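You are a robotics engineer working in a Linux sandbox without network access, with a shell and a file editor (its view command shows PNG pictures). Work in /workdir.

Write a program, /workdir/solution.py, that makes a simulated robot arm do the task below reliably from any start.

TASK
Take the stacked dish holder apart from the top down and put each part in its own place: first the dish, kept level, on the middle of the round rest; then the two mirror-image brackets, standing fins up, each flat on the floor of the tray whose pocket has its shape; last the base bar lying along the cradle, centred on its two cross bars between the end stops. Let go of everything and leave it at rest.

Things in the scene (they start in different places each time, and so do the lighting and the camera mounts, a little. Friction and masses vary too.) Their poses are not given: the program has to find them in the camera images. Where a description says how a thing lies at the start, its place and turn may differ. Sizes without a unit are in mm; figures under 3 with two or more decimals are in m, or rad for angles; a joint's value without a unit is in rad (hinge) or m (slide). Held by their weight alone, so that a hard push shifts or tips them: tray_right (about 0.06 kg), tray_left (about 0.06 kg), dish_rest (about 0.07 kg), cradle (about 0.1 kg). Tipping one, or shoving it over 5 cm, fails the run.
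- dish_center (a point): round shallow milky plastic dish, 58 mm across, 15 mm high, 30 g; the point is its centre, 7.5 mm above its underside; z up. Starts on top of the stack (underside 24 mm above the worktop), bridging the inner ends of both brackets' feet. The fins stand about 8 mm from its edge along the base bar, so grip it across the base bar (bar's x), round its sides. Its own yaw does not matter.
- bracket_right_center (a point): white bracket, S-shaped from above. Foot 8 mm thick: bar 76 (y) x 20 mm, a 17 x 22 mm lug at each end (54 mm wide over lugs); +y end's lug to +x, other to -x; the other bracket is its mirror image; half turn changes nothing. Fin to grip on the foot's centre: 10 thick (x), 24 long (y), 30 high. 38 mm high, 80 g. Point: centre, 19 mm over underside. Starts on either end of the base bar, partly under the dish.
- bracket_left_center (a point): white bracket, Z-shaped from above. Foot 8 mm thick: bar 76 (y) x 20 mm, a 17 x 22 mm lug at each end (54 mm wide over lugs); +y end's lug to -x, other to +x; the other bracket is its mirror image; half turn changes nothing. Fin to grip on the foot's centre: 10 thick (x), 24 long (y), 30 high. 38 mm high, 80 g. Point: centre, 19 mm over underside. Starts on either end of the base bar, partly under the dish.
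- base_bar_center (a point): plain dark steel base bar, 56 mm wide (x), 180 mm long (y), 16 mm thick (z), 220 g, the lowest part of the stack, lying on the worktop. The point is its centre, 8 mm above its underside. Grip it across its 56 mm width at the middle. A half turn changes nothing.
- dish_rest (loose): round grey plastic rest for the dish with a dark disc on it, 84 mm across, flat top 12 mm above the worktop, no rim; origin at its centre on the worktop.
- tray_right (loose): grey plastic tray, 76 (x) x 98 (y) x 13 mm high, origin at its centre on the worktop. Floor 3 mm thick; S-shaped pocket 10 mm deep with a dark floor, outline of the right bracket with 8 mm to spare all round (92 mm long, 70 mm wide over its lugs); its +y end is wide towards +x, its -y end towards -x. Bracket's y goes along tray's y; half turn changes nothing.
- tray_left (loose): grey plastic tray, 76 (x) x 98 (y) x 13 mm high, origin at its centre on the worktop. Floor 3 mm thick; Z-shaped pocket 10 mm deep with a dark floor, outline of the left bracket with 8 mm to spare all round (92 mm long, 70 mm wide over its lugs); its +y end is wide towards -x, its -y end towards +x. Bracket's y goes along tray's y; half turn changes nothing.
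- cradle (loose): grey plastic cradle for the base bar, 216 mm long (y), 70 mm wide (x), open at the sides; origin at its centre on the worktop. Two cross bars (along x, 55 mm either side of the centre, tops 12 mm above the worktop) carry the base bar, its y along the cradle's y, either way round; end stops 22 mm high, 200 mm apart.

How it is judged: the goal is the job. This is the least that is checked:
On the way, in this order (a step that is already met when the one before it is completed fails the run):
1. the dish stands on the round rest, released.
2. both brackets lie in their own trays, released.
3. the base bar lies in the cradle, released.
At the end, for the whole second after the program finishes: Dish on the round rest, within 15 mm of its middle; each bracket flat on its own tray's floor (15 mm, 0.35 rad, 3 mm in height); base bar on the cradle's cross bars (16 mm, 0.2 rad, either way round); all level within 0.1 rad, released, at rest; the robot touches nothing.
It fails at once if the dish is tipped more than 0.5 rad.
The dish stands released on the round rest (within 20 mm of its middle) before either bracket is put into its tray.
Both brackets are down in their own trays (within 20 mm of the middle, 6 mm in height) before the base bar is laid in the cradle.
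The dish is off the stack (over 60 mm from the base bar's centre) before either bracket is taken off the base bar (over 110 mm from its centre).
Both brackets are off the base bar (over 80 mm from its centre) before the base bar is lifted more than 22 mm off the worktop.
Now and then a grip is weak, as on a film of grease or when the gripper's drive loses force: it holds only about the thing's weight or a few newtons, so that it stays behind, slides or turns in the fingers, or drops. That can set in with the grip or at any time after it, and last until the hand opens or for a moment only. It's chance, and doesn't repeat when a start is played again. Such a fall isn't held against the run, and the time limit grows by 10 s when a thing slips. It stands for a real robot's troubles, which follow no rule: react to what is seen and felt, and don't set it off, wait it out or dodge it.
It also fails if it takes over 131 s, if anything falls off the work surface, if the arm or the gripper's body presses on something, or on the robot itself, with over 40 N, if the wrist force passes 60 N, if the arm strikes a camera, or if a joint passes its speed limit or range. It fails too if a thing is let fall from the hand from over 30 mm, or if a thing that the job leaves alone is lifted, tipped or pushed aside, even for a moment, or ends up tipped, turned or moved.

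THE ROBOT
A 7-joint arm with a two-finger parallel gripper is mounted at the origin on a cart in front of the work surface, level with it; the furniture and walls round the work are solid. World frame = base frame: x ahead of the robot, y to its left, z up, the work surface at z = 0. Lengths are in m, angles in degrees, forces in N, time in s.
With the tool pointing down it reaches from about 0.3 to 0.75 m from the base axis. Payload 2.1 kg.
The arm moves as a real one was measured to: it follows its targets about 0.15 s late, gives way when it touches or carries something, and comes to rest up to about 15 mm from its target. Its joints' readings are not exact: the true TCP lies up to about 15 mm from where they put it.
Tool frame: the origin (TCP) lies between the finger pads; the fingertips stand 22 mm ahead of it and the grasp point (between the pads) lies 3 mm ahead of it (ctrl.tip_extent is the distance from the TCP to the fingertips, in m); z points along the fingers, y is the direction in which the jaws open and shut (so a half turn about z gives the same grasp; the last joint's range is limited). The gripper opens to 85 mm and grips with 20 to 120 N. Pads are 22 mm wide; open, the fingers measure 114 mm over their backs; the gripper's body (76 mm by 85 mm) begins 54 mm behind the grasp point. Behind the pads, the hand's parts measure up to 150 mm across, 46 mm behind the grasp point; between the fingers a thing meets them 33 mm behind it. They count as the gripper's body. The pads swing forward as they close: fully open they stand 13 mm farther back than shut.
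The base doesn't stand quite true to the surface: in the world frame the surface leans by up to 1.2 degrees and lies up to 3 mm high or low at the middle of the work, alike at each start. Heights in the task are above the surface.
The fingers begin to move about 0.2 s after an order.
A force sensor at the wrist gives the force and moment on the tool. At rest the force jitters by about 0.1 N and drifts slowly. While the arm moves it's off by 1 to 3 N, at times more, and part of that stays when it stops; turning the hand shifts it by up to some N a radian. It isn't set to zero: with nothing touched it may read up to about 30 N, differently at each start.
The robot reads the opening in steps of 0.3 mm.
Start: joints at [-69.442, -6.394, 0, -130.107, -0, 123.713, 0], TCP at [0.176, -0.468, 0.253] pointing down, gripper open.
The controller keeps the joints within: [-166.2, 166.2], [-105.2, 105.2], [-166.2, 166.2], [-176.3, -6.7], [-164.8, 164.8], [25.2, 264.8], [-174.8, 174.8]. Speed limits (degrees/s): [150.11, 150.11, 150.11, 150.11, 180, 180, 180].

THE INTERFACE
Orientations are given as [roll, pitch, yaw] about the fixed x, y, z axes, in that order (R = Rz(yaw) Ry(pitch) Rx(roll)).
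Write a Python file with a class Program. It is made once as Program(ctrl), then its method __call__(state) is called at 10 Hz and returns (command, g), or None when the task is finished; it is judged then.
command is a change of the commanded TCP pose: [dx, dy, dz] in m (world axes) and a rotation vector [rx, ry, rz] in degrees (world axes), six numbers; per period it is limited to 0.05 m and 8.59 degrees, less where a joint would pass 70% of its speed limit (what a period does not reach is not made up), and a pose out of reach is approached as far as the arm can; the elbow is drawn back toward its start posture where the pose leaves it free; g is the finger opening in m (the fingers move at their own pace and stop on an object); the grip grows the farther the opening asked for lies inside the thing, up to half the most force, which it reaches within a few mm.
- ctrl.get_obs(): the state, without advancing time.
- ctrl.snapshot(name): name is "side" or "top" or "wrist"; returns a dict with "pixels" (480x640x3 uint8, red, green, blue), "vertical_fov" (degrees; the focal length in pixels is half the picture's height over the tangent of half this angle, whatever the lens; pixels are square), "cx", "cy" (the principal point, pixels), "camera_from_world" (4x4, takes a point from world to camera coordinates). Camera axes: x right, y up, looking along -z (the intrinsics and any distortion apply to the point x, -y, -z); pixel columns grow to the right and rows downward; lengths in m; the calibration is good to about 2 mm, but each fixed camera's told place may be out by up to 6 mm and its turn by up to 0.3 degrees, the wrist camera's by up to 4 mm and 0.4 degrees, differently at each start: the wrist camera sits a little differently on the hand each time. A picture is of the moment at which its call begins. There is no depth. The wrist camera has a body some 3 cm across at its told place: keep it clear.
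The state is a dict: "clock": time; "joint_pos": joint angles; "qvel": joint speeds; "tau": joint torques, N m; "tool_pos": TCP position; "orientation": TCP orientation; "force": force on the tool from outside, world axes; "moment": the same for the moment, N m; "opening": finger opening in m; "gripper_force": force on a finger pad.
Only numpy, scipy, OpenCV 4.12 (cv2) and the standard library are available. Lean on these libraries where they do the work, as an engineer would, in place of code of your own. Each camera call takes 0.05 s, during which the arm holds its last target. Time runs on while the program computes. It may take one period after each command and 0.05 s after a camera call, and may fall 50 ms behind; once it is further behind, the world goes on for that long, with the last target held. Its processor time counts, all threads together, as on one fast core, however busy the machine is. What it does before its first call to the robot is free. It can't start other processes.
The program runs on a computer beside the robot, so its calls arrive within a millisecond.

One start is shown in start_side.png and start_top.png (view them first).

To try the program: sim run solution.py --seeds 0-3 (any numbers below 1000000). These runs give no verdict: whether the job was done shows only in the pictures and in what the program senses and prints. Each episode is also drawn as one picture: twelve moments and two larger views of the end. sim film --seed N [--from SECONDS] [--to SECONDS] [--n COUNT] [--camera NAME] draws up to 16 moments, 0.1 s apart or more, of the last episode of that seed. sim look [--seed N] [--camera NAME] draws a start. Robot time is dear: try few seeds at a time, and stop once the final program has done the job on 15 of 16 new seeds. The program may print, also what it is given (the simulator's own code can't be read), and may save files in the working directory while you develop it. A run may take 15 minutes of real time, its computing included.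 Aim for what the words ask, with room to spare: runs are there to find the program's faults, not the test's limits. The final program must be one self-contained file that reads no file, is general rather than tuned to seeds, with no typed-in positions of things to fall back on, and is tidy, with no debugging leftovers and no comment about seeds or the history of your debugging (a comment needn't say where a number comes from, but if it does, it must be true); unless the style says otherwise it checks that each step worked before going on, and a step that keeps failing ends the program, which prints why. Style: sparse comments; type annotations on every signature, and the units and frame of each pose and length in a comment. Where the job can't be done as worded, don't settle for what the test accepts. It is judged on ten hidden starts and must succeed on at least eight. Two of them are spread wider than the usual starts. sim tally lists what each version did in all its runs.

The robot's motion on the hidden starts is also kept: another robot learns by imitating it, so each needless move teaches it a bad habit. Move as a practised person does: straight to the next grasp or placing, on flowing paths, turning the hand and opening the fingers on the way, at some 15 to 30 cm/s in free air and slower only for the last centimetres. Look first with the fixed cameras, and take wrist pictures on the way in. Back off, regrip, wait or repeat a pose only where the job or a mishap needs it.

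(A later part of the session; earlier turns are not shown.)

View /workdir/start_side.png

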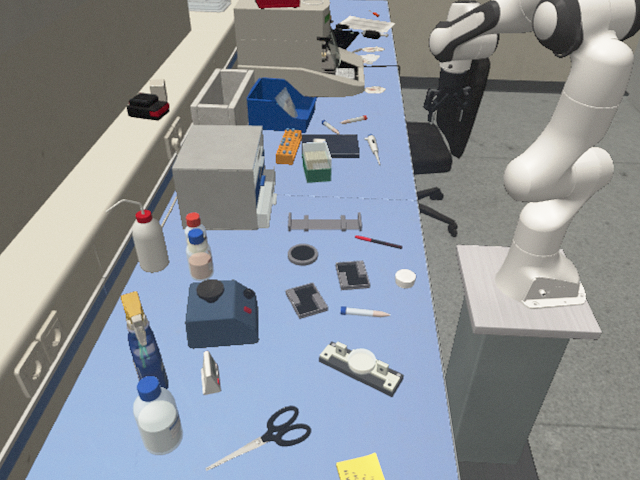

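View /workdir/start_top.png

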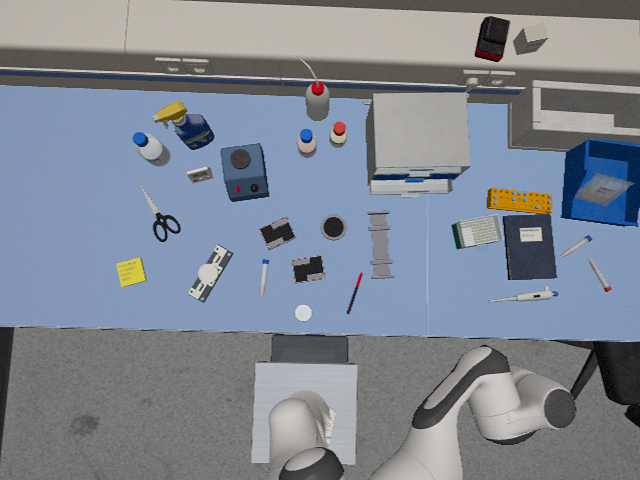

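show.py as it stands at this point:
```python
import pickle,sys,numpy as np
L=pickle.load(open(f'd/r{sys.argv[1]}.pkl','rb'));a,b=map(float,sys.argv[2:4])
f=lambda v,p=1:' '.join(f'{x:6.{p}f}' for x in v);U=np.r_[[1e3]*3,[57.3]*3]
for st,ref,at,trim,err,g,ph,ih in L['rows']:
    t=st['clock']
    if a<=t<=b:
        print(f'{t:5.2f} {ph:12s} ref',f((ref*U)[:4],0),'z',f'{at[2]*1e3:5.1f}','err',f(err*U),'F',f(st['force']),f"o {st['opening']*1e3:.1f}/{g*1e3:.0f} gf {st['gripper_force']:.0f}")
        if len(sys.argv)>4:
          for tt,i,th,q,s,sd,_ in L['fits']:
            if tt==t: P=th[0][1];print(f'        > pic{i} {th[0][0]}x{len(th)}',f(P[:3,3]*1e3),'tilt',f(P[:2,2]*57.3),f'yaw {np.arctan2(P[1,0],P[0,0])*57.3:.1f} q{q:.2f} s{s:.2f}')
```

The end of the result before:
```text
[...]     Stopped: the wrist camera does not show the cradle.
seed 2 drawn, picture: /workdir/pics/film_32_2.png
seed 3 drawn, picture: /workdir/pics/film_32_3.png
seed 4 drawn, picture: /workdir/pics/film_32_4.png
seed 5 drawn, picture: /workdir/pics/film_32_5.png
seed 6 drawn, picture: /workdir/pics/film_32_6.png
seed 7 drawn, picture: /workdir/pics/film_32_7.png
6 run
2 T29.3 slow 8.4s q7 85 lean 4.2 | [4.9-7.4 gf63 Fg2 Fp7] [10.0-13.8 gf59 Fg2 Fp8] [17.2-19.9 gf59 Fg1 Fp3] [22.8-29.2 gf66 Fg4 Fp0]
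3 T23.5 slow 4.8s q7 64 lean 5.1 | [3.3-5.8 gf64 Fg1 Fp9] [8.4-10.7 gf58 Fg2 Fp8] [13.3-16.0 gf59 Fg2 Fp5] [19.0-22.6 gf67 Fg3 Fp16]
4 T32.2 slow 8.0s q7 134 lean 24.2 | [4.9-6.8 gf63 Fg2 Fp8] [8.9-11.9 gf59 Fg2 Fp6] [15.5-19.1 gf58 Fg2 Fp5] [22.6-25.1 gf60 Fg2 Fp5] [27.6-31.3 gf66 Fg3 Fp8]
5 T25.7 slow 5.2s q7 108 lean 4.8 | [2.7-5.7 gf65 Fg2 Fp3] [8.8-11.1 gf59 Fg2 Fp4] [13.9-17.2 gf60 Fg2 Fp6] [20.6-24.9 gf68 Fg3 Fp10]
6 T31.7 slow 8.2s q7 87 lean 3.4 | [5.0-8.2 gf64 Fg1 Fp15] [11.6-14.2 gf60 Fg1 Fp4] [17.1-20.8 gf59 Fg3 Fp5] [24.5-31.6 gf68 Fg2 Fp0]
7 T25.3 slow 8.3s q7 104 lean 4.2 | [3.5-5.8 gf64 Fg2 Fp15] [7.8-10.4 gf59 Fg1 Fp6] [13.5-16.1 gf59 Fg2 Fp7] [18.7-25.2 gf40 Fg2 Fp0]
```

```bash
cd /workdir; python3 show.py 2 10.8 13.3 f | cut -c1-150; echo; python3 show.py 4 7.6 19.2 f | cut -c1-150; echo; python3 show.py 7 18.5 22.2 f | cut -c1-150
```

```text
10.82 place/carry  ref    566    125    102    -41 z 102.8 err    0.3    1.9   -0.6    0.1    0.3   -0.1 F   -0.5   -1.7   -7.3 o 8.8/2 gf 59
10.93 place/carry  ref    568    102    102    -46 z 103.2 err    0.7    2.5   -1.0    0.2    0.2   -0.1 F   -0.1   -1.7   -6.4 o 8.8/2 gf 59
11.03 place/carry  ref    570     79    102    -51 z 102.7 err    1.0    2.0   -0.4    0.2    0.1   -0.1 F   -0.7   -1.3   -7.1 o 8.8/2 gf 59
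11.12 place/carry  ref    572     56    102    -57 z 101.9 err    1.2    1.0    0.4    0.1    0.0   -0.0 F   -0.8   -0.9   -7.4 o 8.8/2 gf 59
11.22 place/carry  ref    575     33    102    -62 z 101.5 err    1.4    0.4    0.8    0.1    0.1   -0.2 F   -0.1   -1.7   -7.4 o 8.8/2 gf 59
11.32 place/carry  ref    577      9    102    -67 z 101.7 err    1.3    0.4    0.5    0.1    0.1   -0.3 F   -1.4   -1.5   -8.5 o 8.8/2 gf 59
11.43 place/carry  ref    579    -14    102    -72 z 102.2 err    1.0    0.7    0.1    0.1    0.2   -0.3 F    1.1   -0.4   -7.3 o 8.8/2 gf 59
11.53 place/carry  ref    582    -48    102    -80 z 102.7 err    1.5    0.7   -0.5    0.1    0.1   -0.3 F    0.1   -1.8   -8.9 o 8.8/2 gf 59
        > pic12 right bracketx1  574.6   25.7   64.9 tilt    0.0    2.2 yaw -153.5 q0.95 s0.44
        > pic12 right trayx1  591.1 -122.5   -1.3 tilt   -0.2    2.0 yaw 172.5 q0.00 s0.00
11.68 place/carry  ref    585    -71    102    -86 z 103.3 err    3.5   -2.5   -1.0   -0.7    0.1   -0.3 F   -1.2   -2.3   -8.7 o 8.8/2 gf 59
11.78 place/carry  ref    587    -90     96    -90 z 103.3 err    3.8   -6.9   -1.0   -0.7   -0.0   -0.3 F   -0.4    0.0   -7.3 o 8.8/2 gf 59
11.88 place/carry  ref    589   -111     79    -95 z 103.0 err    2.2   -3.2   -0.8   -0.1    0.1   -0.1 F    0.5   -2.3   -7.2 o 8.8/2 gf 59
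        > pic13 right bracketx1  582.1  -51.4   65.1 tilt   -0.2    2.1 yaw -171.8 q0.93 s0.43
        > pic13 right trayx1  585.8 -130.3    1.5 tilt   -0.2    2.0 yaw 170.3 q1.00 s0.18
        > pic13 right trayx1  585.7 -130.7    0.7 tilt   -0.2    2.0 yaw 170.2 q1.00 s0.18
12.03 place/carry  ref    586   -125     63    -99 z  97.6 err    1.1    0.9    0.2   -0.3    0.1   -0.1 F   -0.3   -3.7   -7.6 o 8.8/2 gf 59
        > pic14 right bracketx1  586.1  -87.3   59.8 tilt   -0.2    2.1 yaw -179.1 q0.98 s0.46
        > pic14 right trayx1  584.3 -127.8    4.1 tilt   -0.3    2.0 yaw 170.3 q1.00 s0.36
12.18 place/carry  ref    584   -126     62    -99 z  84.2 err   -0.2   -3.0   -2.2   -0.5   -0.2   -0.0 F    0.5   -2.1   -8.2 o 8.8/2 gf 59
12.28 place/carry  ref    583   -126     62    -99 z  72.6 err   -1.2   -3.5   -1.6   -0.3   -0.2    0.1 F    0.1   -2.9   -7.8 o 8.8/2 gf 59
12.38 place/carry  ref    582   -126     51    -99 z  63.1 err   -0.8   -1.0   -0.5   -0.1   -0.1    0.1 F   -0.5   -2.5   -9.2 o 8.8/2 gf 59
        > pic15 right bracketx1  587.3 -124.0   25.4 tilt   -0.3    1.9 yaw 171.1 q0.79 s0.37
        > pic15 right trayx1  582.6 -126.5    3.8 tilt   -0.0    1.7 yaw 170.4 q1.00 s0.61
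12.53 place/carry  ref    582   -126     47    -99 z  59.8 err    0.4    3.7    2.2    0.3   -0.0   -0.1 F   -0.3   -2.8   -7.9 o 8.8/2 gf 59
12.62 place/carry  ref    582   -126     70    -99 z  57.8 err   -0.4    2.8   -1.2    0.2    0.0    0.0 F   -0.6   -2.9   -6.5 o 8.8/2 gf 59
        > pic16 right bracketx1  584.4 -129.2   20.3 tilt   -0.2    1.9 yaw 170.0 q0.81 s0.38
        > pic16 right trayx1  582.3 -125.8    3.5 tilt    0.0    1.7 yaw 170.5 q1.00 s0.65
12.78 place/carry  ref    581   -126     64    -99 z  49.0 err   -1.3   -1.0   -1.0   -0.1   -0.2    0.1 F    0.4   -1.1   -9.2 o 8.8/2 gf 59
12.88 place/carry  ref    581   -126     56    -99 z  51.9 err   -2.1   -1.3    6.7   -0.0   -0.2    0.2 F   -0.5   -1.1   -8.4 o 8.8/2 gf 59
12.97 place/carry  ref    581   -126     50    -99 z  59.3 err   -3.0   -0.6    9.5    0.0    0.0    0.4 F   -0.6   -1.6   -6.5 o 8.8/2 gf 59
13.07 place/carry  ref    581   -126     46    -99 z  59.0 err   -2.8    1.5    3.3    0.1    0.2    0.3 F   -0.2   -2.2   -7.5 o 8.8/2 gf 59
13.18 place/carry  ref    581   -126     44    -99 z  56.3 err   -1.5    1.7   -1.8    0.2    0.0    0.1 F   -0.3   -2.3   -7.5 o 8.8/2 gf 59
13.28 place/carry  ref    581   -126     43    -99 z  52.5 err   -0.3    1.2   -3.5    0.2   -0.2   -0.1 F   -0.1   -1.3   -7.4 o 8.8/2 gf 59

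 7.64 pick         ref    456    237     93     46 z 100.4 err   -4.4    4.1   -2.6   -0.3    0.0    0.1 F   -3.1   -0.1    0.3 o 55.9/34 gf 0
 7.74 pick         ref    450    242     76     46 z  99.3 err   -0.8    2.2   -1.5   -0.3    0.1   -0.1 F   -4.1   -0.5   -0.9 o 40.7/34 gf 0
        > pic8 barx1  483.0  277.5   -4.9 tilt   -0.1    0.2 yaw 135.9 q1.00 s0.46
        > pic8 right bracketx1  449.3  242.6   11.4 tilt   -0.1    0.2 yaw 135.6 q0.92 s0.73
        > pic8 left bracketx1  519.7  315.4   11.0 tilt   -0.1    0.2 yaw 137.7 q1.00 s0.34
 7.89 pick         ref    449    243     75     46 z  93.2 err    3.6   -2.0    0.9   -0.4    0.1   -0.2 F   -4.0    1.5   -1.8 o 33.9/34 gf 0
 7.99 pick         ref    449    243     75     46 z  86.7 err    3.0   -0.9   -2.5   -0.2   -0.1   -0.1 F   -4.6    0.8   -1.5 o 33.9/34 gf 0
 8.09 pick         ref    450    244     62     46 z  79.2 err    1.5    0.6   -3.6   -0.1   -0.2   -0.1 F   -4.5   -0.8   -3.0 o 33.9/34 gf 0
        > pic9 barx1  483.6  279.3   -3.6 tilt    0.0    0.2 yaw 135.9 q0.83 s0.29
        > pic9 right bracketx1  449.7  244.1   12.8 tilt    0.0    0.2 yaw 135.6 q1.00 s0.71
        > pic9 left bracketx1  520.3  317.3   12.3 tilt    0.0    0.2 yaw 137.7 q0.00 s0.00
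 8.24 pick         ref    450    244     56     46 z  74.0 err    2.0    1.3    1.5   -0.1   -0.1   -0.4 F   -3.8   -0.5   -1.4 o 33.9/34 gf 0
 8.34 pick         ref    450    244     52     46 z  69.5 err    1.0    0.6   -0.9   -0.1   -0.2   -0.2 F   -4.1   -0.1   -0.7 o 33.9/34 gf 0
 8.44 pick         ref    450    244     50     46 z  61.2 err    0.8   -0.4   -0.9   -0.1   -0.2   -0.1 F   -4.6   -0.1   -1.9 o 33.9/34 gf 0
 8.54 pick         ref    450    244     50     46 z  54.0 err    1.1   -0.9    0.7   -0.1   -0.2   -0.1 F   -4.9   -0.2   -2.2 o 33.9/2 gf 0
 8.64 pick         ref    450    244     50     46 z  49.3 err    1.3   -0.8    1.9   -0.1   -0.2   -0.1 F   -3.7   -0.7   -2.3 o 33.9/2 gf 0
 8.74 pick         ref    450    244     50     46 z  47.9 err    1.5   -0.3    1.9   -0.1   -0.1   -0.2 F   -4.3   -0.7   -2.1 o 33.9/2 gf 0
 8.84 pick         ref    450    244     50     46 z  48.2 err    0.8   -0.3    1.6   -0.1   -0.1   -0.1 F   -4.1   -0.5   -1.8 o 20.7/2 gf 0
 8.94 place/carry  ref    450    244     56     46 z  48.8 err   -0.0   -0.2    0.9   -0.0   -0.1   -0.0 F   -3.1   -0.1   -2.0 o 9.2/2 gf 59
 9.04 place/carry  ref    450    244     68     46 z  49.1 err   -0.2   -0.4    0.6   -0.1   -0.1    0.0 F   -4.2   -0.4   -2.4 o 9.2/2 gf 59
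 9.14 place/carry  ref    451    239     82     46 z  50.5 err   -0.5   -0.7    0.8   -0.1   -0.1    0.1 F   -3.8   -0.7   -2.9 o 9.2/2 gf 59
 9.24 place/carry  ref    453    229     92     47 z  57.1 err   -1.0   -0.2    1.7   -0.0    0.0    0.1 F   -3.4   -1.0   -3.8 o 9.2/2 gf 59
 9.34 place/carry  ref    459    202     98     50 z  69.2 err   -1.8    0.2    2.1    0.1    0.1    0.2 F   -3.8    0.3   -2.3 o 9.2/2 gf 59
        > pic10 right bracketx1  451.8  242.8   33.4 tilt   -0.1    0.4 yaw 135.6 q0.95 s0.44
 9.49 place/carry  ref    463    179     98     53 z  87.5 err   -1.0   -2.3    1.8    0.4    0.2    0.2 F   -3.8    0.8   -1.7 o 9.2/2 gf 59
 9.59 place/carry  ref    469    153     98     56 z  94.2 err    0.8   -5.5    0.9    0.3    0.3    0.2 F   -5.4    1.6   -1.2 o 9.2/2 gf 59
 9.69 place/carry  ref    474    126     98     59 z  97.8 err   -0.3   -1.4    0.6    0.1    0.2    0.2 F   -4.0    0.1   -1.4 o 9.2/2 gf 59
 9.79 place/carry  ref    480    100     98     61 z  99.0 err   -0.6    3.3   -0.5    0.1    0.1    0.1 F   -3.6   -1.5   -1.9 o 9.2/2 gf 59
 9.89 place/carry  ref    485     74     98     64 z  99.5 err    0.1    4.8   -1.1    0.1    0.0   -0.1 F   -5.3   -1.9   -1.5 o 9.2/2 gf 59
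 9.99 place/carry  ref    491     48     98     67 z  99.5 err    1.2    3.1   -1.1   -0.0   -0.0   -0.2 F   -4.7   -0.7   -1.5 o 9.2/2 gf 59
10.09 place/carry  ref    496     22     98     70 z  99.2 err    2.0    0.4   -0.8   -0.1    0.0   -0.2 F   -5.2    0.1   -3.7 o 9.2/2 gf 59
10.19 place/carry  ref    502     -4     98     73 z  99.3 err    3.0   -0.9   -0.9   -0.1    0.0   -0.1 F   -3.8    1.3   -2.1 o 9.2/2 gf 59
10.29 place/carry  ref    507    -30     98     76 z  99.5 err    3.8   -0.7   -1.1   -0.1    0.1   -0.0 F   -4.7   -0.0   -2.9 o 9.2/2 gf 59
10.39 place/carry  ref    513    -56     98     79 z  99.5 err    2.0   -0.3   -1.1   -0.0    0.1    0.2 F   -4.2    1.0   -3.6 o 9.2/2 gf 59
10.49 place/carry  ref    524    -98     98     83 z  98.7 err   -0.0    0.0   -0.2    0.0    0.2    0.3 F   -4.9   -0.2   -3.3 o 9.2/2 gf 59
        > pic11 right bracketx1  503.0  -10.7   63.0 tilt   -0.3    0.5 yaw 163.5 q0.98 s0.46
        > pic11 right trayx1  540.1 -166.2    2.4 tilt   -0.3    0.8 yaw 1.1 q1.00 s0.52
10.64 place/carry  ref    530   -122     98     86 z  96.7 err    0.2   -2.6    1.7    0.5    0.3   -0.0 F   -4.6   -1.2   -2.7 o 9.2/2 gf 59
10.74 place/carry  ref    535   -141     92     88 z  96.5 err    1.1   -7.9    1.9    0.4    0.3   -0.2 F   -4.5    0.1   -3.7 o 9.2/2 gf 59
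10.84 place/carry  ref    537   -161     73     91 z  97.7 err    0.3   -4.3    0.7    0.1    0.2   -0.1 F   -3.6   -0.5   -2.9 o 9.2/2 gf 59
        > pic12 right bracketx1  524.7 -100.0   62.3 tilt   -0.0    0.8 yaw 173.9 q0.98 s0.46
        > pic12 right trayx1  536.4 -167.2    2.1 tilt   -0.0    1.2 yaw 1.1 q1.00 s0.88
10.99 place/carry  ref    537   -166     63     91 z  93.9 err   -0.5    2.2    0.1    0.4    0.2    0.1 F   -3.0   -0.5   -2.1 o 9.2/2 gf 59
11.09 place/carry  ref    537   -167     54     91 z  84.4 err    0.2    0.5   -1.6    0.2   -0.1   -0.3 F   -3.6    0.3   -1.3 o 9.2/2 gf 59
11.19 place/carry  ref    535   -166     45     91 z  71.6 err    0.6   -0.5   -1.0    0.1   -0.2   -0.4 F   -3.8   -1.1   -3.0 o 9.2/2 gf 59
        > pic13 right bracketx1  535.9 -162.0   36.4 tilt    0.3    0.9 yaw -179.5 q0.98 s0.46
        > pic13 right trayx1  534.1 -167.0    1.4 tilt    0.0    1.2 yaw 1.1 q1.00 s0.70
11.34 place/carry  ref    535   -166     41     91 z  54.5 err    1.5    1.5    1.6   -0.1   -0.0   -0.4 F   -4.8   -0.1   -3.6 o 9.2/2 gf 59
11.44 place/carry  ref    535   -166     40     91 z  47.7 err    0.6    1.3    1.5   -0.2    0.0   -0.3 F   -4.0    0.9   -2.6 o 9.2/2 gf 59
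11.54 place/carry  ref    535   -166     38     91 z  42.5 err   -0.3    0.9    1.2   -0.3    0.1   -0.3 F   -4.1    1.0   -3.4 o 9.2/2 gf 59
11.64 place/carry  ref    535   -166     37     91 z  39.7 err   -0.6    0.7    1.0   -0.3    0.1   -0.3 F   -3.4    0.3   -3.2 o 9.2/2 gf 59
11.74 place        ref    535   -166     38     91 z  38.6 err   -0.6    0.6    0.7   -0.3    0.1   -0.3 F   -4.4    0.9    1.6 o 9.2/34 gf 60
11.84 place        ref    535   -166     38     91 z  38.6 err   -0.7    0.6   -0.8   -0.3    0.0   -0.3 F   -4.3    0.8    2.9 o 9.2/34 gf 60
11.94 place        ref    535   -166     38     91 z  38.7 err   -0.7    0.7   -1.7   -0.3   -0.0   -0.2 F   -4.3    0.6    2.2 o 9.2/34 gf 60
12.04 pick         ref    535   -166     44     91 z  38.6 err   -0.6    0.7   -1.0   -0.2   -0.1   -0.2 F   -4.5    0.1   -1.2 o 22.4/34 gf 1
12.14 pick         ref    535   -166     56     91 z  38.3 err   -0.5    0.4   -0.7   -0.2   -0.1   -0.3 F   -3.9    0.3   -3.4 o 27.5/34 gf 58
12.24 pick         ref    535   -166     73     91 z  39.0 err   -0.8    0.3    0.2   -0.2   -0.1   -0.2 F   -3.7    0.9   -4.2 o 27.5/34 gf 58
12.34 pick         ref    534   -161     90     91 z  44.1 err   -1.5    0.2    2.5   -0.2   -0.1    0.0 F   -3.8    0.4   -3.8 o 27.5/34 gf 58
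12.44 pick         ref    534   -150    103     90 z  56.1 err   -2.2   -0.1    3.7   -0.2   -0.2    0.0 F   -4.4    0.2   -4.6 o 27.5/34 gf 58
12.54 find_again/brake ref    534   -141    114     89 z  73.5 err   -2.6   -0.4    3.3   -0.1   -0.2    0.1 F   -3.4   -1.2   -3.5 o 27.5/34 gf 58
        > pic14 right trayx1  534.1 -167.0    1.4 tilt    0.0    1.2 yaw 1.1 q0.00 s0.00
        > pic14 right bracketx1  537.0 -159.0    5.3 tilt    0.6    4.0 yaw -178.1 q0.41 s0.29
        > pic14 right bracketx1  534.8 -161.1   30.0 tilt    2.2   -6.6 yaw -179.7 q0.63 s0.37
12.69 find_again/brake ref    534   -138    118     89 z  98.1 err   -1.5    2.3    1.3   -0.2   -0.3    0.1 F   -3.1    0.9   -2.1 o 27.5/34 gf 58
12.79 find_again/glide ref    534   -144    121     89 z 107.8 err    0.1    1.8    0.8   -0.2   -0.4    0.1 F   -3.7    0.2   -2.6 o 27.5/34 gf 58
12.89 find_again/glide ref    534   -154    121     89 z 114.4 err    0.1   -0.0    0.8   -0.2   -0.4    0.0 F   -3.9    1.2   -2.8 o 27.5/34 gf 58
12.99 find_again/glide ref    535   -161    121     89 z 118.2 err   -0.2   -1.2    0.5   -0.2   -0.4    0.1 F   -3.7    1.2   -2.8 o 27.5/34 gf 58
13.09 find_again   ref    535   -161    121     89 z 119.8 err   -0.0   -2.4    1.6    0.2   -0.1    0.0 F   -3.8    1.7   -2.9 o 27.5/34 gf 58
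13.19 find_again   ref    535   -161    121     89 z 120.5 err    0.5   -2.3    0.9    0.3    0.3   -0.0 F   -4.1    0.2   -3.5 o 27.5/34 gf 58
13.29 pick         ref    533   -161    125     89 z 121.1 err    0.9    0.4    0.3    0.3    0.4    0.0 F   -3.8    0.3   -3.4 o 27.5/34 gf 58
        > pic15 right bracketx1  533.3 -161.1   86.6 tilt    1.4   -0.3 yaw 179.1 q1.00 s0.61
        > pic15 right bracketx1  533.6 -161.6   87.8 tilt   -0.4    0.7 yaw 179.1 q1.00 s0.57
        > pic15 right bracketx1  529.8 -107.2   12.2 tilt   16.3    0.2 yaw 14.3 q0.29 s0.19
        > pic15 right bracketx1  528.9 -108.7   13.5 tilt   21.2   -1.5 yaw 15.9 q0.27 s0.18
        > pic15 right bracketx1  535.0 -141.6    3.9 tilt    2.9   -5.6 yaw -0.5 q0.44 s0.28
        > pic15 right bracketx1  534.8 -144.0   12.7 tilt    3.0   -3.4 yaw -0.7 q0.42 s0.28
        > pic15 right bracketx1  509.6  -80.4   15.3 tilt   -3.6    0.6 yaw 86.7 q0.28 s0.12
        > pic15 right bracketx1  509.7  -80.4   15.4 tilt   -3.4    0.7 yaw 86.6 q0.33 s0.12
        > pic15 right bracketx1  545.4  -93.4    6.2 tilt   -3.0   -5.2 yaw 119.3 q0.20 s0.04
        > pic15 right bracketx1  545.4  -93.4    5.5 tilt   -4.3   -3.9 yaw 119.6 q0.29 s0.06
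13.44 pick         ref    533   -161    125     89 z 121.5 err    1.2    2.9   -0.1    0.2    0.4    0.1 F   -3.7    0.5   -3.0 o 27.5/2 gf 58
13.54 find_again/glide ref    534   -162    122     89 z 121.9 err    0.3    2.0    1.2    0.3    0.1   -0.1 F   -3.7    0.4   -3.7 o 27.5/34 gf 58
13.64 find_again/glide ref    534   -162    121     89 z 123.0 err   -0.5    1.4    1.8    0.4   -0.2   -0.2 F   -4.3    0.9   -2.8 o 27.5/34 gf 58
13.74 find_again   ref    534   -162    121     89 z 122.6 err   -0.5    1.0    1.5    0.3   -0.0   -0.2 F   -4.0    0.3   -1.9 o 20.7/34 gf 0
13.84 find_again   ref    534   -162    121     89 z 122.4 err   -0.7   -0.0   -0.6    0.2    0.3    0.2 F   -3.5    0.3   -1.4 o 33.2/34 gf 0
< truncated lines 121-128 >
... 4.0 tilt    3.2   -4.0 yaw 135.8 q0.08 s0.04
        > pic16 right bracketx1  571.9 -107.8    2.3 tilt    3.3   -5.2 yaw 134.4 q0.08 s0.04
        > pic16 right bracketx1  561.2  -90.9    9.0 tilt    0.3    1.6 yaw 178.1 q0.33 s0.11
        > pic16 right bracketx1  560.7  -90.8    9.3 tilt    0.0    1.8 yaw 179.1 q0.27 s0.11
14.09 pick         ref    537   -164    121     89 z 122.4 err   -0.5    0.5   -0.9    0.2    0.2    0.2 F   -3.3    1.0   -1.6 o 33.9/34 gf 0
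14.19 pick         ref    539   -165    115     89 z 122.2 err    0.9   -0.9   -0.8    0.1    0.6   -0.0 F   -3.7    1.8   -1.5 o 33.9/34 gf 0
14.29 pick         ref    537   -167     98     86 z 122.2 err    2.2    0.1   -0.8   -0.0    0.5   -0.3 F   -4.3    1.0   -1.9 o 33.9/34 gf 0
        > pic17 right bracketx1  544.5 -152.9   22.3 tilt   -4.3  -24.3 yaw -2.6 q0.16 s0.11
        > pic17 right bracketx1  537.9 -152.5   20.1 tilt   -6.2  -22.6 yaw -7.6 q0.63 s0.47
14.44 pick         ref    535   -167     86     84 z 117.2 err    3.4    3.7   -0.2   -0.1    1.8   -0.7 F   -3.1   -2.1    0.4 o 33.9/34 gf 0
14.54 pick         ref    534   -167     75     83 z 107.7 err   -0.3    1.6   -1.2   -0.1    1.7   -0.1 F   -3.4   -0.6    0.4 o 33.9/34 gf 0
14.64 pick         ref    534   -167     63     83 z  93.9 err   -0.8   -1.2    0.7    0.0    0.9    0.5 F   -4.2   -0.4   -1.8 o 33.9/34 gf 0
        > pic18 right bracketx1  536.6 -150.9   13.2 tilt   -6.1  -11.6 yaw -7.3 q0.59 s0.49
        > pic18 right bracketx1  536.5 -149.9   12.1 tilt   -4.9  -13.2 yaw -7.2 q0.57 s0.49
14.79 pick         ref    534   -167     58     83 z  76.7 err    2.4   -0.7    1.1    0.4   -0.6    0.4 F   -4.7   -1.1   -2.8 o 33.9/34 gf 0
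14.89 pick         ref    534   -167     55     83 z  71.1 err    2.2   -0.6   -2.0    0.4   -0.9    0.1 F   -3.8   -0.2   -2.5 o 33.9/34 gf 0
14.99 pick         ref    534   -167     54     83 z  65.8 err    0.1   -0.1   -4.0    0.4   -0.8    0.1 F   -4.2   -0.0   -1.4 o 33.9/34 gf 0
15.09 pick         ref    534   -167     54     83 z  60.1 err   -1.0   -0.3   -3.0    0.3   -0.5    0.1 F   -4.5   -0.4   -2.3 o 33.9/2 gf 0
15.19 pick         ref    534   -167     54     83 z  55.4 err   -1.1   -0.9   -0.9    0.3   -0.3   -0.0 F   -3.7    0.1   -2.2 o 33.9/2 gf 0
15.29 pick         ref    534   -167     54     83 z  53.1 err   -0.7   -1.0    0.8    0.3   -0.3   -0.1 F   -4.0   -0.0   -1.9 o 33.9/2 gf 0
15.39 pick         ref    534   -167     54     83 z  53.1 err   -0.5   -0.7    0.8    0.3   -0.3   -0.1 F   -3.9   -0.1   -1.7 o 20.7/2 gf 0
15.49 place/carry  ref    534   -167     60     83 z  53.5 err   -0.7   -0.5    0.4    0.3   -0.3   -0.1 F   -4.8    0.6   -0.3 o 7.8/2 gf 59
15.59 place/carry  ref    534   -167     72     83 z  53.9 err   -0.7   -0.2   -0.0    0.2   -0.4   -0.0 F   -3.9   -0.2   -2.4 o 7.8/2 gf 58
15.69 place/carry  ref    534   -167     86     84 z  55.2 err   -1.0    0.3    0.1   -0.0   -0.2   -0.0 F   -4.6   -0.1   -3.1 o 7.8/2 gf 58
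15.79 place/carry  ref    534   -167     97     85 z  61.9 err   -1.9    0.6    1.0   -0.5   -0.1   -0.0 F   -4.5   -0.3   -3.7 o 7.8/2 gf 58
15.89 place/carry  ref    534   -171     97     88 z  74.0 err   -2.6    0.7    1.5   -0.8    0.0   -0.1 F   -4.0   -1.0   -3.0 o 7.8/2 gf 58
        > pic19 right bracketx1  540.1 -152.8   41.0 tilt   -6.1  -21.8 yaw -6.8 q0.36 s0.17
        > pic19 right bracketx1  540.5 -150.2   32.5 tilt   -5.6  -13.6 yaw -6.9 q0.72 s0.37
        > pic19 right bracketx1  539.8 -149.9   41.7 tilt   -7.1  -32.4 yaw -6.9 q0.55 s0.26
        > pic19 right bracketx1  540.5 -151.6   28.5 tilt   -4.6   -5.2 yaw -6.7 q0.81 s0.42
        > pic19 right bracketx1  539.5 -150.5   44.5 tilt   -7.6  -41.2 yaw -6.9 q0.59 s0.27
        > pic19 right bracketx1  540.3 -154.3   25.7 tilt   -3.6    2.8 yaw -6.5 q0.71 s0.40
16.04 place/carry  ref    535   -174     92     89 z  92.1 err   -1.3    0.3    1.8   -0.2   -0.9   -0.1 F   -5.1   -0.4   -2.3 o 7.8/2 gf 58
16.14 place/carry  ref    535   -176     83     90 z  97.4 err   -0.6   -1.9   -0.9   -0.3   -1.1    0.1 F   -4.2    0.7   -1.4 o 7.8/2 gf 58
16.24 place/carry  ref    537   -172     67     88 z  96.1 err   -0.7   -2.2   -0.7   -0.6   -0.9    0.4 F   -4.4    1.0   -1.0 o 7.8/2 gf 58
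        > pic20 right bracketx1  536.5 -158.3   48.7 tilt   -2.3    1.4 yaw -1.5 q0.86 s0.42
        > pic20 right trayx1  535.3 -161.8    4.1 tilt   -0.9    1.5 yaw 1.2 q0.20 s0.14
        > pic20 right trayx1  536.5 -157.4   -0.5 tilt    0.4    1.5 yaw -3.0 q1.00 s0.71
16.39 place/carry  ref    537   -170     60     88 z  85.4 err   -0.9   -2.8   -0.4    0.1   -0.2    0.4 F   -3.5    0.2   -2.1 o 7.8/2 gf 58
16.49 place/carry  ref    537   -169     54     87 z  75.8 err    1.2   -1.0   -0.7   -0.2   -0.3    0.0 F   -4.9   -1.0   -2.2 o 7.8/2 gf 58
16.59 place/carry  ref    537   -168     51     87 z  66.3 err    2.3    0.1   -0.7   -0.3   -0.3   -0.3 F   -3.4   -1.7   -3.3 o 7.8/2 gf 58
16.69 place/carry  ref    537   -168     72     87 z  59.3 err    2.0    0.9   -0.8   -0.3    0.0   -0.4 F   -4.9   -1.8    5.7 o 7.8/2 gf 59
        > pic21 right bracketx1  534.2 -159.3   11.7 tilt    0.6    1.7 yaw -1.8 q0.89 s0.43
        > pic21 right trayx1  536.5 -156.6   -0.3 tilt    0.3    1.5 yaw -3.0 q1.00 s0.66
16.84 place/carry  ref    537   -167     66     87 z  58.9 err    1.2    1.5   -7.2   -0.3   -0.0   -0.3 F   -6.3   -0.9    5.4 o 7.8/2 gf 59
16.94 place/carry  ref    537   -167     59     87 z  62.5 err   -0.2    1.1   -1.2   -0.3    0.0   -0.1 F   -3.9    0.9   -2.2 o 7.8/2 gf 58
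17.04 place/carry  ref    537   -167     52     87 z  65.0 err   -1.5    0.9    5.2   -0.2    0.1    0.1 F   -3.3    0.6   -1.0 o 7.8/2 gf 58
        > pic22 right bracketx1  537.9 -158.2   17.4 tilt    0.2    1.7 yaw -2.7 q0.89 s0.43
17.19 place/carry  ref    537   -167     50     87 z  60.0 err   -0.5    1.1    0.5   -0.3    0.1   -0.1 F   -5.2   -1.1    3.7 o 7.8/2 gf 59
17.29 place/carry  ref    537   -167     49     87 z  59.8 err   -0.4    1.2   -4.6   -0.2    0.1   -0.1 F   -5.3   -0.7    3.9 o 7.8/2 gf 59
17.39 place/carry  ref    537   -167     47     87 z  59.6 err   -0.2    1.2   -8.2   -0.2    0.1   -0.1 F   -5.3   -1.0    5.1 o 7.8/2 gf 59
17.49 place/carry  ref    537   -167     46     87 z  58.8 err   -0.1    1.4   -8.9   -0.1    0.1   -0.1 F   -5.2   -1.5    7.0 o 7.8/2 gf 59
17.59 place/carry  ref    537   -167     71     87 z  58.2 err    0.0    1.8   -9.8   -0.1    0.2   -0.1 F   -5.5   -1.2    8.2 o 7.8/2 gf 60
        > pic23 right bracketx1  536.9 -158.2   10.4 tilt    0.3    1.7 yaw -2.6 q0.84 s0.41
        > pic23 right trayx1  536.9 -156.1   -0.4 tilt    0.3    1.6 yaw -3.1 q1.00 s0.68
17.74 place/carry  ref    537   -167     65     86 z  57.9 err    0.1    2.0  -11.7   -0.0    0.2   -0.1 F   -5.4   -1.2    8.6 o 7.8/2 gf 60
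17.84 place/carry  ref    537   -167     58     86 z  61.2 err   -0.8    0.6   -2.9   -0.2    0.1    0.0 F   -4.1   -0.1   -0.9 o 7.8/2 gf 59
17.94 place/carry  ref    538   -167     52     86 z  62.8 err   -1.1   -1.2    6.4   -0.2    0.0   -0.0 F   -3.5    0.5   -1.7 o 7.8/2 gf 58
        > pic24 right bracketx1  537.4 -155.0   15.0 tilt    0.3    1.6 yaw -2.8 q0.89 s0.43
18.09 place/carry  ref    538   -167     50     87 z  59.4 err    0.0   -0.7    0.3   -0.3   -0.1   -0.2 F   -4.6    0.9    2.8 o 7.8/2 gf 59
18.19 place/carry  ref    538   -167     49     87 z  59.4 err    0.1   -0.7   -4.6   -0.2   -0.1   -0.1 F   -5.1    0.5    3.8 o 7.8/2 gf 59
18.29 place/carry  ref    538   -167     47     87 z  59.0 err    0.4   -0.5   -7.6   -0.1   -0.1   -0.1 F   -5.8   -0.3    5.2 o 7.8/2 gf 59
18.39 place/carry  ref    538   -167     46     87 z  58.2 err    0.8   -0.2   -8.1   -0.0   -0.1   -0.2 F   -5.6   -1.1    7.4 o 7.8/2 gf 59
18.49 place/carry  ref    538   -167     44     87 z  57.7 err    1.0    0.2   -9.1    0.1   -0.1   -0.1 F   -6.1   -0.9    8.7 o 7.8/2 gf 60
18.59 place/carry  ref    538   -167     43     87 z  57.4 err    1.0    0.4  -10.3    0.1   -0.1   -0.1 F   -6.5   -1.1    9.5 o 7.8/2 gf 60
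18.69 place/carry  ref    538   -167     41     87 z  57.0 err    1.1    0.6  -11.4    0.1   -0.1   -0.1 F   -6.9   -1.3   10.8 o 7.8/2 gf 60
18.79 place/carry  ref    538   -167     40     87 z  56.6 err    1.3    0.9  -12.5    0.2   -0.2   -0.1 F   -6.2   -0.4    8.4 o 7.8/2 gf 59
18.89 place        ref    538   -167     54     87 z  55.2 err    1.0    1.4  -12.6    0.2   -0.1   -0.0 F   -6.4   -2.5   11.4 o 7.8/34 gf 60
        > pic25 right bracketx1  537.0 -156.8    7.4 tilt    0.3    1.5 yaw -2.8 q0.82 s0.40
        > pic25 right trayx1  537.0 -155.9   -0.4 tilt    0.3    1.6 yaw -3.1 q1.00 s0.67
19.04 place        ref    538   -167     54     87 z  54.7 err    0.9    1.6  -14.3    0.3   -0.1    0.0 F   -7.0   -1.6   13.4 o 7.8/34 gf 60
19.14 place        ref    538   -167     54     87 z  56.4 err    0.3    0.7   -9.3    0.2   -0.2    0.1 F   -4.8    0.4    5.1 o 7.8/34 gf 59

18.53 pick         ref    483   -247     27     32 z  26.4 err   -0.1    0.3    0.5   -0.7    0.1   -0.1 F    0.4   -4.2    0.6 o 73.9/48 gf 0
18.63 pick         ref    483   -247     27     32 z  26.3 err    0.1    0.4    0.6   -0.6    0.1   -0.1 F   -0.7   -2.8    4.2 o 61.0/48 gf 2
18.73 place/carry  ref    483   -247     33     32 z  28.4 err   -0.9    1.0   -1.4   -0.5    0.1    0.2 F    0.4   -4.4   -0.2 o 54.2/48 gf 68
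18.83 place/carry  ref    483   -247     45     32 z  27.9 err   -0.6    0.6   -0.9   -0.5   -0.0    0.1 F    0.6   -4.2   -1.4 o 54.2/48 gf 68
18.93 place/carry  ref    483   -247     62     32 z  28.3 err   -0.6    0.2    0.2   -0.5   -0.0    0.1 F   -0.0   -4.2   -1.8 o 54.2/48 gf 68
19.03 place/carry  ref    483   -241     76     32 z  33.3 err   -0.8    0.0    2.7   -0.4    0.0    0.0 F    0.6   -4.1   -3.0 o 54.9/48 gf 42
19.13 place/carry  ref    481   -221     91     31 z  45.3 err   -1.6   -0.4    3.9   -0.4    0.0   -0.0 F    2.4   -4.9   -2.9 o 54.9/48 gf 40
        > pic26 barx1  486.0 -247.1   23.6 tilt    0.4    1.3 yaw -57.6 q1.00 s0.45
19.28 place/carry  ref    480   -202     94     30 z  69.4 err   -1.6    0.9    3.5   -0.3    0.0    0.1 F    0.2   -6.4   -0.9 o 54.9/48 gf 40
19.38 place/carry  ref    477   -178     94     29 z  81.3 err   -0.5    4.4    2.3   -0.2   -0.1    0.1 F    0.1   -7.2   -2.1 o 54.9/48 gf 40
19.48 place/carry  ref    475   -150     94     27 z  90.3 err   -0.4    2.1    1.3   -0.1   -0.2    0.1 F   -0.8   -6.0   -1.5 o 54.9/48 gf 40
19.58 place/carry  ref    473   -122     94     26 z  94.7 err   -0.1   -1.4   -0.3   -0.1   -0.1   -0.0 F    1.5   -5.5   -0.3 o 54.9/48 gf 40
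19.68 place/carry  ref    470    -94     94     25 z  95.9 err    0.8   -3.1   -1.5   -0.1    0.0   -0.1 F    0.7   -4.3   -1.7 o 54.9/48 gf 40
19.78 place/carry  ref    468    -67     94     24 z  95.8 err    1.7   -2.6   -1.4   -0.1    0.1   -0.2 F    0.0   -5.3   -1.5 o 54.9/48 gf 40
19.88 place/carry  ref    465    -39     94     22 z  95.1 err    2.3   -1.4   -0.8   -0.1    0.2   -0.1 F    1.1   -3.3   -1.4 o 54.9/48 gf 40
19.98 place/carry  ref    463    -11     94     21 z  94.6 err    2.2   -0.3   -0.3   -0.1    0.1   -0.0 F   -0.1   -4.8   -1.6 o 54.9/48 gf 40
20.08 place/carry  ref    461     16     94     20 z  94.6 err    1.5   -0.1   -0.2   -0.1    0.1    0.0 F   -0.0   -4.0   -0.6 o 54.9/48 gf 40
20.18 place/carry  ref    458     44     94     18 z  94.8 err    1.1   -0.4   -0.5   -0.1    0.1    0.0 F    1.9   -3.3   -0.9 o 54.9/48 gf 40
20.28 place/carry  ref    456     72     94     17 z  95.1 err    0.9   -0.8   -0.8   -0.1    0.1   -0.0 F    0.5   -3.6   -0.3 o 54.9/48 gf 40
20.38 place/carry  ref    453     99     94     16 z  95.3 err    1.0   -0.8   -0.9   -0.0    0.0    0.0 F    0.6   -3.6   -1.9 o 54.9/48 gf 40
20.48 place/carry  ref    451    127     94     15 z  95.3 err    1.1   -0.4   -1.0   -0.0   -0.0    0.1 F    0.2   -4.7   -0.9 o 54.9/48 gf 40
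20.58 place/carry  ref    448    155     94     13 z  95.4 err    2.4    0.3   -1.1   -0.0   -0.1    0.1 F    0.2   -5.6   -1.6 o 54.9/48 gf 40
20.68 place/carry  ref    446    182     94     12 z  95.6 err    2.6    1.0   -1.3   -0.0   -0.2    0.3 F    0.1   -4.9   -1.4 o 54.9/48 gf 40
20.78 place/carry  ref    445    228     94     13 z  95.4 err    1.2    1.1   -1.1   -0.1   -0.2    0.3 F    1.1   -4.8   -0.4 o 54.9/48 gf 40
        > pic27 barx1  450.2  131.9   73.9 tilt   -0.1    1.0 yaw -75.5 q1.00 s0.45
        > pic27 cradlex1  443.9  287.6   -0.7 tilt   -1.1    3.7 yaw 102.3 q0.97 s0.26
20.93 place/carry  ref    444    253     88     13 z  93.9 err   -0.5    3.2    0.4   -0.3   -0.3    0.1 F   -0.0   -3.9   -0.7 o 54.9/48 gf 40
21.03 place/carry  ref    443    271     77     13 z  93.2 err   -1.4    9.0    1.1   -0.0   -0.4   -0.2 F    1.4   -6.5   -1.3 o 54.9/48 gf 40
21.13 place/carry  ref    442    288     60     12 z  91.8 err   -1.0    4.3    1.0    0.0   -0.5   -0.1 F    1.4   -2.6   -0.5 o 54.9/48 gf 40
        > pic28 barx1  447.1  228.7   70.5 tilt   -0.5    2.2 yaw -77.2 q1.00 s0.45
        > pic28 cradlex1  447.4  287.1    0.4 tilt   -1.0    3.9 yaw 102.4 q0.97 s0.18
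        > pic28 cradlex1  447.5  287.0    0.5 tilt   -1.0    3.8 yaw 102.4 q0.97 s0.18
21.28 place/carry  ref    442    290     51     12 z  80.5 err    0.5   -3.7   -0.5   -0.2   -0.4    0.1 F    0.6   -1.4   -1.8 o 54.9/48 gf 40
        > pic29 barx1  444.5  268.5   59.1 tilt   -1.1    3.0 yaw -77.0 q1.00 s0.45
        > pic29 cradlex1  443.9  287.6   -0.7 tilt   -1.1    3.7 yaw 102.3 q0.00 s0.00
21.43 place/carry  ref    442    290     51     12 z  64.3 err   -0.0    0.7   -1.2   -0.2    0.2   -0.2 F    0.3   -3.5   -1.7 o 54.9/48 gf 40
        > pic30 barx1  443.6  282.1   43.0 tilt   -0.9    3.8 yaw -77.5 q0.92 s0.41
        > pic30 cradlex1  443.9  287.6   -0.7 tilt   -1.1    3.7 yaw 102.3 q0.00 s0.00
21.58 place/carry  ref    444    291     51     12 z  51.7 err   -1.0    0.9    0.6   -0.0    0.3   -0.3 F    0.6   -3.8   -2.8 o 54.9/48 gf 40
        > pic31 barx1  442.1  286.2   30.4 tilt   -0.8    4.0 yaw -77.6 q0.97 s0.45
        > pic31 cradlex1  443.9  287.6   -0.7 tilt   -1.1    3.7 yaw 102.3 q0.00 s0.00
21.73 place/carry  ref    444    291     51     12 z  47.4 err   -0.5    0.1    3.2   -0.1    0.2   -0.2 F    0.4   -4.4   -2.1 o 54.9/48 gf 40
21.83 place/carry  ref    445    291     51     12 z  47.5 err    0.4   -0.4    3.1   -0.2    0.2   -0.2 F    0.3   -4.2   -1.1 o 54.9/48 gf 40
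21.93 place/carry  ref    445    291     51     12 z  47.7 err    1.0   -0.0    2.8   -0.2    0.2   -0.1 F    0.3   -3.8   -1.6 o 54.9/48 gf 40
22.03 place/carry  ref    445    291     51     12 z  48.6 err    0.4    0.9    2.0   -0.1    0.2   -0.0 F    0.3   -4.2   -1.3 o 54.9/48 gf 40
22.13 place/carry  ref    445    291     51     12 z  49.4 err   -0.3    1.4    1.1    0.1    0.2    0.1 F    0.4   -4.5   -1.6 o 54.9/48 gf 40
```

```bash
cd /workdir; cat > pads.py <<'E'
import pickle,numpy as np,cv2
np.set_printoptions(precision=1,suppress=True)
R=[]
for s in range(20):
    im=cv2.GaussianBlur(pickle.load(open(f'd/s{s}.pkl','rb'))['wrist']['pixels'].astype('f4').mean(2),(0,0),.7)
    def e(p,sg):
        g=sg*np.diff(p);i=g[1:-1].argmax()+1;return i+.5+(g[i+1]-g[i-1])/2/(2*g[i]-g[i-1]-g[i+1])
    l=225+e(im[322:334,225:262].mean(0),1);r=425+e(im[322:334,425:462].mean(0),-1)
    tl=290+e(im[290:322,int(l)-9:int(l)-4].mean(1),-1);tr=290+e(im[290:322,int(r)+6:int(r)+11].mean(1),-1)
    R.append([r-l,(r+l)/2,tl,tr]);print(s,np.array(R[-1]))
print(np.mean(R,0),np.std(R,0))
E
python3 pads.py; for s in 2 3 4 5 6 7; do echo; python3 - <<E
import pickle,numpy as np
L=pickle.load(open('d/r$s.pkl','rb'));R=L['rows']
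for i in range(1,len(R)):
    if R[i][6].startswith('place') and not R[i-1][6].startswith('place'):
        f=[f for f in L['fits'] if f[0]<R[i][0]['clock'] and f[3]>.6][-1];g=[f for f in L['fits'] if f[0]<R[i][0]['clock'] and f[3]>.6 and f[2][0][0]=='bar'][-1]
        print($s,f[2][0][0],'tcp-bar z',np.round([(r[2][2]-g[2][0][1][2,3])*1e3 for r in R[i-3:i+2]],1),'Fz',np.round([r[0]['force'][2]-R[i-4][0]['force'][2] for r in R[i-3:i+2]],1),'o',np.round([r[0]['opening']*1e3 for r in R[i-3:i+1]]),'bar tilt',np.round(g[2][0][1][:2,2]*57.3,1))
E
done
```

```text
0 [203.4 347.6 307.4 306.5]
1 [202.6 338.2 305.5 304.5]
2 [201.1 345.9 306.2 307.5]
3 [204.3 345.1 302.5 301.9]
4 [197.  344.2 296.5 295.5]
5 [199.4 346.7 292.4 293.4]
6 [206.3 347.9 304.5 303.9]
7 [203.3 342.  302.5 301.6]
8 [203.3 341.5 303.4 304.6]
9 [203.1 348.6 302.4 302.1]
10 [198.8 338.3 304.6 303.6]
11 [199.9 347.2 306.4 306.8]
12 [205.6 344.1 300.5 300.7]
13 [204.5 349.6 302.4 303.5]
14 [202.6 346.8 305.4 305.4]
15 [205.5 336.2 302.4 302.1]
16 [204.9 343.3 307.3 308.1]
17 [205.9 343.4 297.4 298.9]
18 [206.2 346.4 308.4 309.5]
19 [201.5 339.8 302.4 303.6]
[203.  344.1 303.  303.2] [2.6 3.7 3.9 3.9]

2 dish tcp-bar z [51.6 50.5 49.4 51.2 50.9] Fz [ 0.1  0.1 -0.6  0.3 -1.4] o [76. 76. 63. 57.] bar tilt [0.1 1.5]
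2 left bracket tcp-bar z [54.1 53.9 53.8 54.2 54.1] Fz [0.4 0.7 0.1 1.6 0.9] o [34. 34. 21.  9.] bar tilt [-0.2  2. ]
2 left bracket tcp-bar z [53.6 52.8 52.6 52.9 53.2] Fz [ 0.5  1.   0.5  0.7 -0.3] o [34. 34. 21.  9.] bar tilt [-0.1  1.6]
2 bar tcp-bar z [21.  20.5 20.5 22.4 21.6] Fz [-0.3 -0.2  0.  -1.  -0.9] o [74. 74. 61. 55.] bar tilt [-0.1  3.9]

3 dish tcp-bar z [44.5 43.5 43.2 45.6 45.2] Fz [-0.2  0.2  0.2  0.8 -0.4] o [76. 76. 63. 58.] bar tilt [0.2 0.9]
3 right bracket tcp-bar z [54.2 52.8 52.6 53.2 53.5] Fz [-0.2 -0.4  0.   0.8 -1.4] o [34. 34. 21.  9.] bar tilt [-0.   0.2]
3 left bracket tcp-bar z [53.5 52.6 52.5 53.3 53.7] Fz [ 0.3  0.6  0.6  0.9 -0.8] o [34. 34. 21.  9.] bar tilt [-0.   0.1]
3 bar tcp-bar z [21.4 20.9 20.9 22.7 22.1] Fz [-0.4  0.3  0.5 -0.5 -2.6] o [74. 74. 61. 54.] bar tilt [-0.1  0.6]

4 dish tcp-bar z [45.5 44.3 43.7 45.1 44.4] Fz [0.1 0.8 1.2 1.4 0. ] o [76. 76. 63. 57.] bar tilt [-0.2  0.3]
4 right bracket tcp-bar z [52.8 51.4 51.8 52.4 52.7] Fz [-0.1  0.1  0.4  0.2 -0.2] o [34. 34. 21.  9.] bar tilt [0.  0.2]
4 right bracket tcp-bar z [58.9 56.7 56.6 57.1 57.5] Fz [ 0.   0.4  0.5  2.  -0.1] o [34. 34. 21.  8.] bar tilt [0.  0.2]
4 left bracket tcp-bar z [53.2 53.  52.9 53.3 53.3] Fz [0.3 0.5 0.5 1.4 0.1] o [34. 34. 21.  9.] bar tilt [-1.1  1.3]
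4 bar tcp-bar z [21.8 20.1 21.4 24.2 23.5] Fz [-0.6 -0.5  3.1 -2.4  1.7] o [74. 74. 61. 55.] bar tilt [-1.   1.3]

5 dish tcp-bar z [44.8 44.  43.9 45.7 45.9] Fz [-0.2  0.2  0.5  0.4 -0.4] o [76. 76. 63. 57.] bar tilt [0.7 1.3]
5 left bracket tcp-bar z [51.9 51.6 51.4 51.7 51.9] Fz [ 0.1  0.5  0.4  0.5 -0.6] o [34. 34. 21.  9.] bar tilt [0.5 1.3]
5 right bracket tcp-bar z [55.7 54.7 54.7 54.9 55. ] Fz [-0.5 -0.4 -0.1  0.3 -0.9] o [34. 34. 21.  9.] bar tilt [0.3 1.5]
5 bar tcp-bar z [20.6 20.5 20.3 23.  22.7] Fz [-0.4  0.4  0.4 -0.6 -2.3] o [74. 74. 61. 55.] bar tilt [0.3 1.5]

6 dish tcp-bar z [48.4 48.  47.3 49.6 50. ] Fz [ 0.7  0.6  0.6  1.  -0.1] o [76. 76. 63. 56.] bar tilt [-0.   1.7]
6 left bracket tcp-bar z [53.8 53.8 53.7 54.1 54.6] Fz [ 0.2  0.5  0.5  0.9 -0.6] o [34. 34. 21.  9.] bar tilt [-0.   2.3]
6 left bracket tcp-bar z [52.4 51.2 51.4 52.3 52.9] Fz [ 0.2  0.5  0.3  0.9 -0.8] o [34. 34. 21.  9.] bar tilt [-0.1  2.2]
6 bar tcp-bar z [20.9 19.7 19.7 22.  21.2] Fz [-0.8  0.   0.1 -1.  -2.6] o [74. 74. 61. 54.] bar tilt [-0.1  3. ]

7 dish tcp-bar z [44.7 43.4 43.2 45.9 46. ] Fz [ 0.2  0.8  1.1  1.8 -0.2] o [76. 76. 63. 57.] bar tilt [0.4 0.7]
7 left bracket tcp-bar z [53.9 52.6 52.6 53.2 53.4] Fz [ 0.  -0.1  0.3  0.6 -1.1] o [34. 34. 21.  9.] bar tilt [0.7 0.4]
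7 left bracket tcp-bar z [54.2 53.7 53.6 54.  54.2] Fz [-0.5  0.1  0.1  0.  -0.9] o [34. 34. 21.  9.] bar tilt [0.3 0.8]
7 bar tcp-bar z [20.9 20.6 20.5 22.5 22.1] Fz [ 0.6  0.6  4.2 -0.2 -1.4] o [74. 74. 61. 54.] bar tilt [0.  1.2]
```

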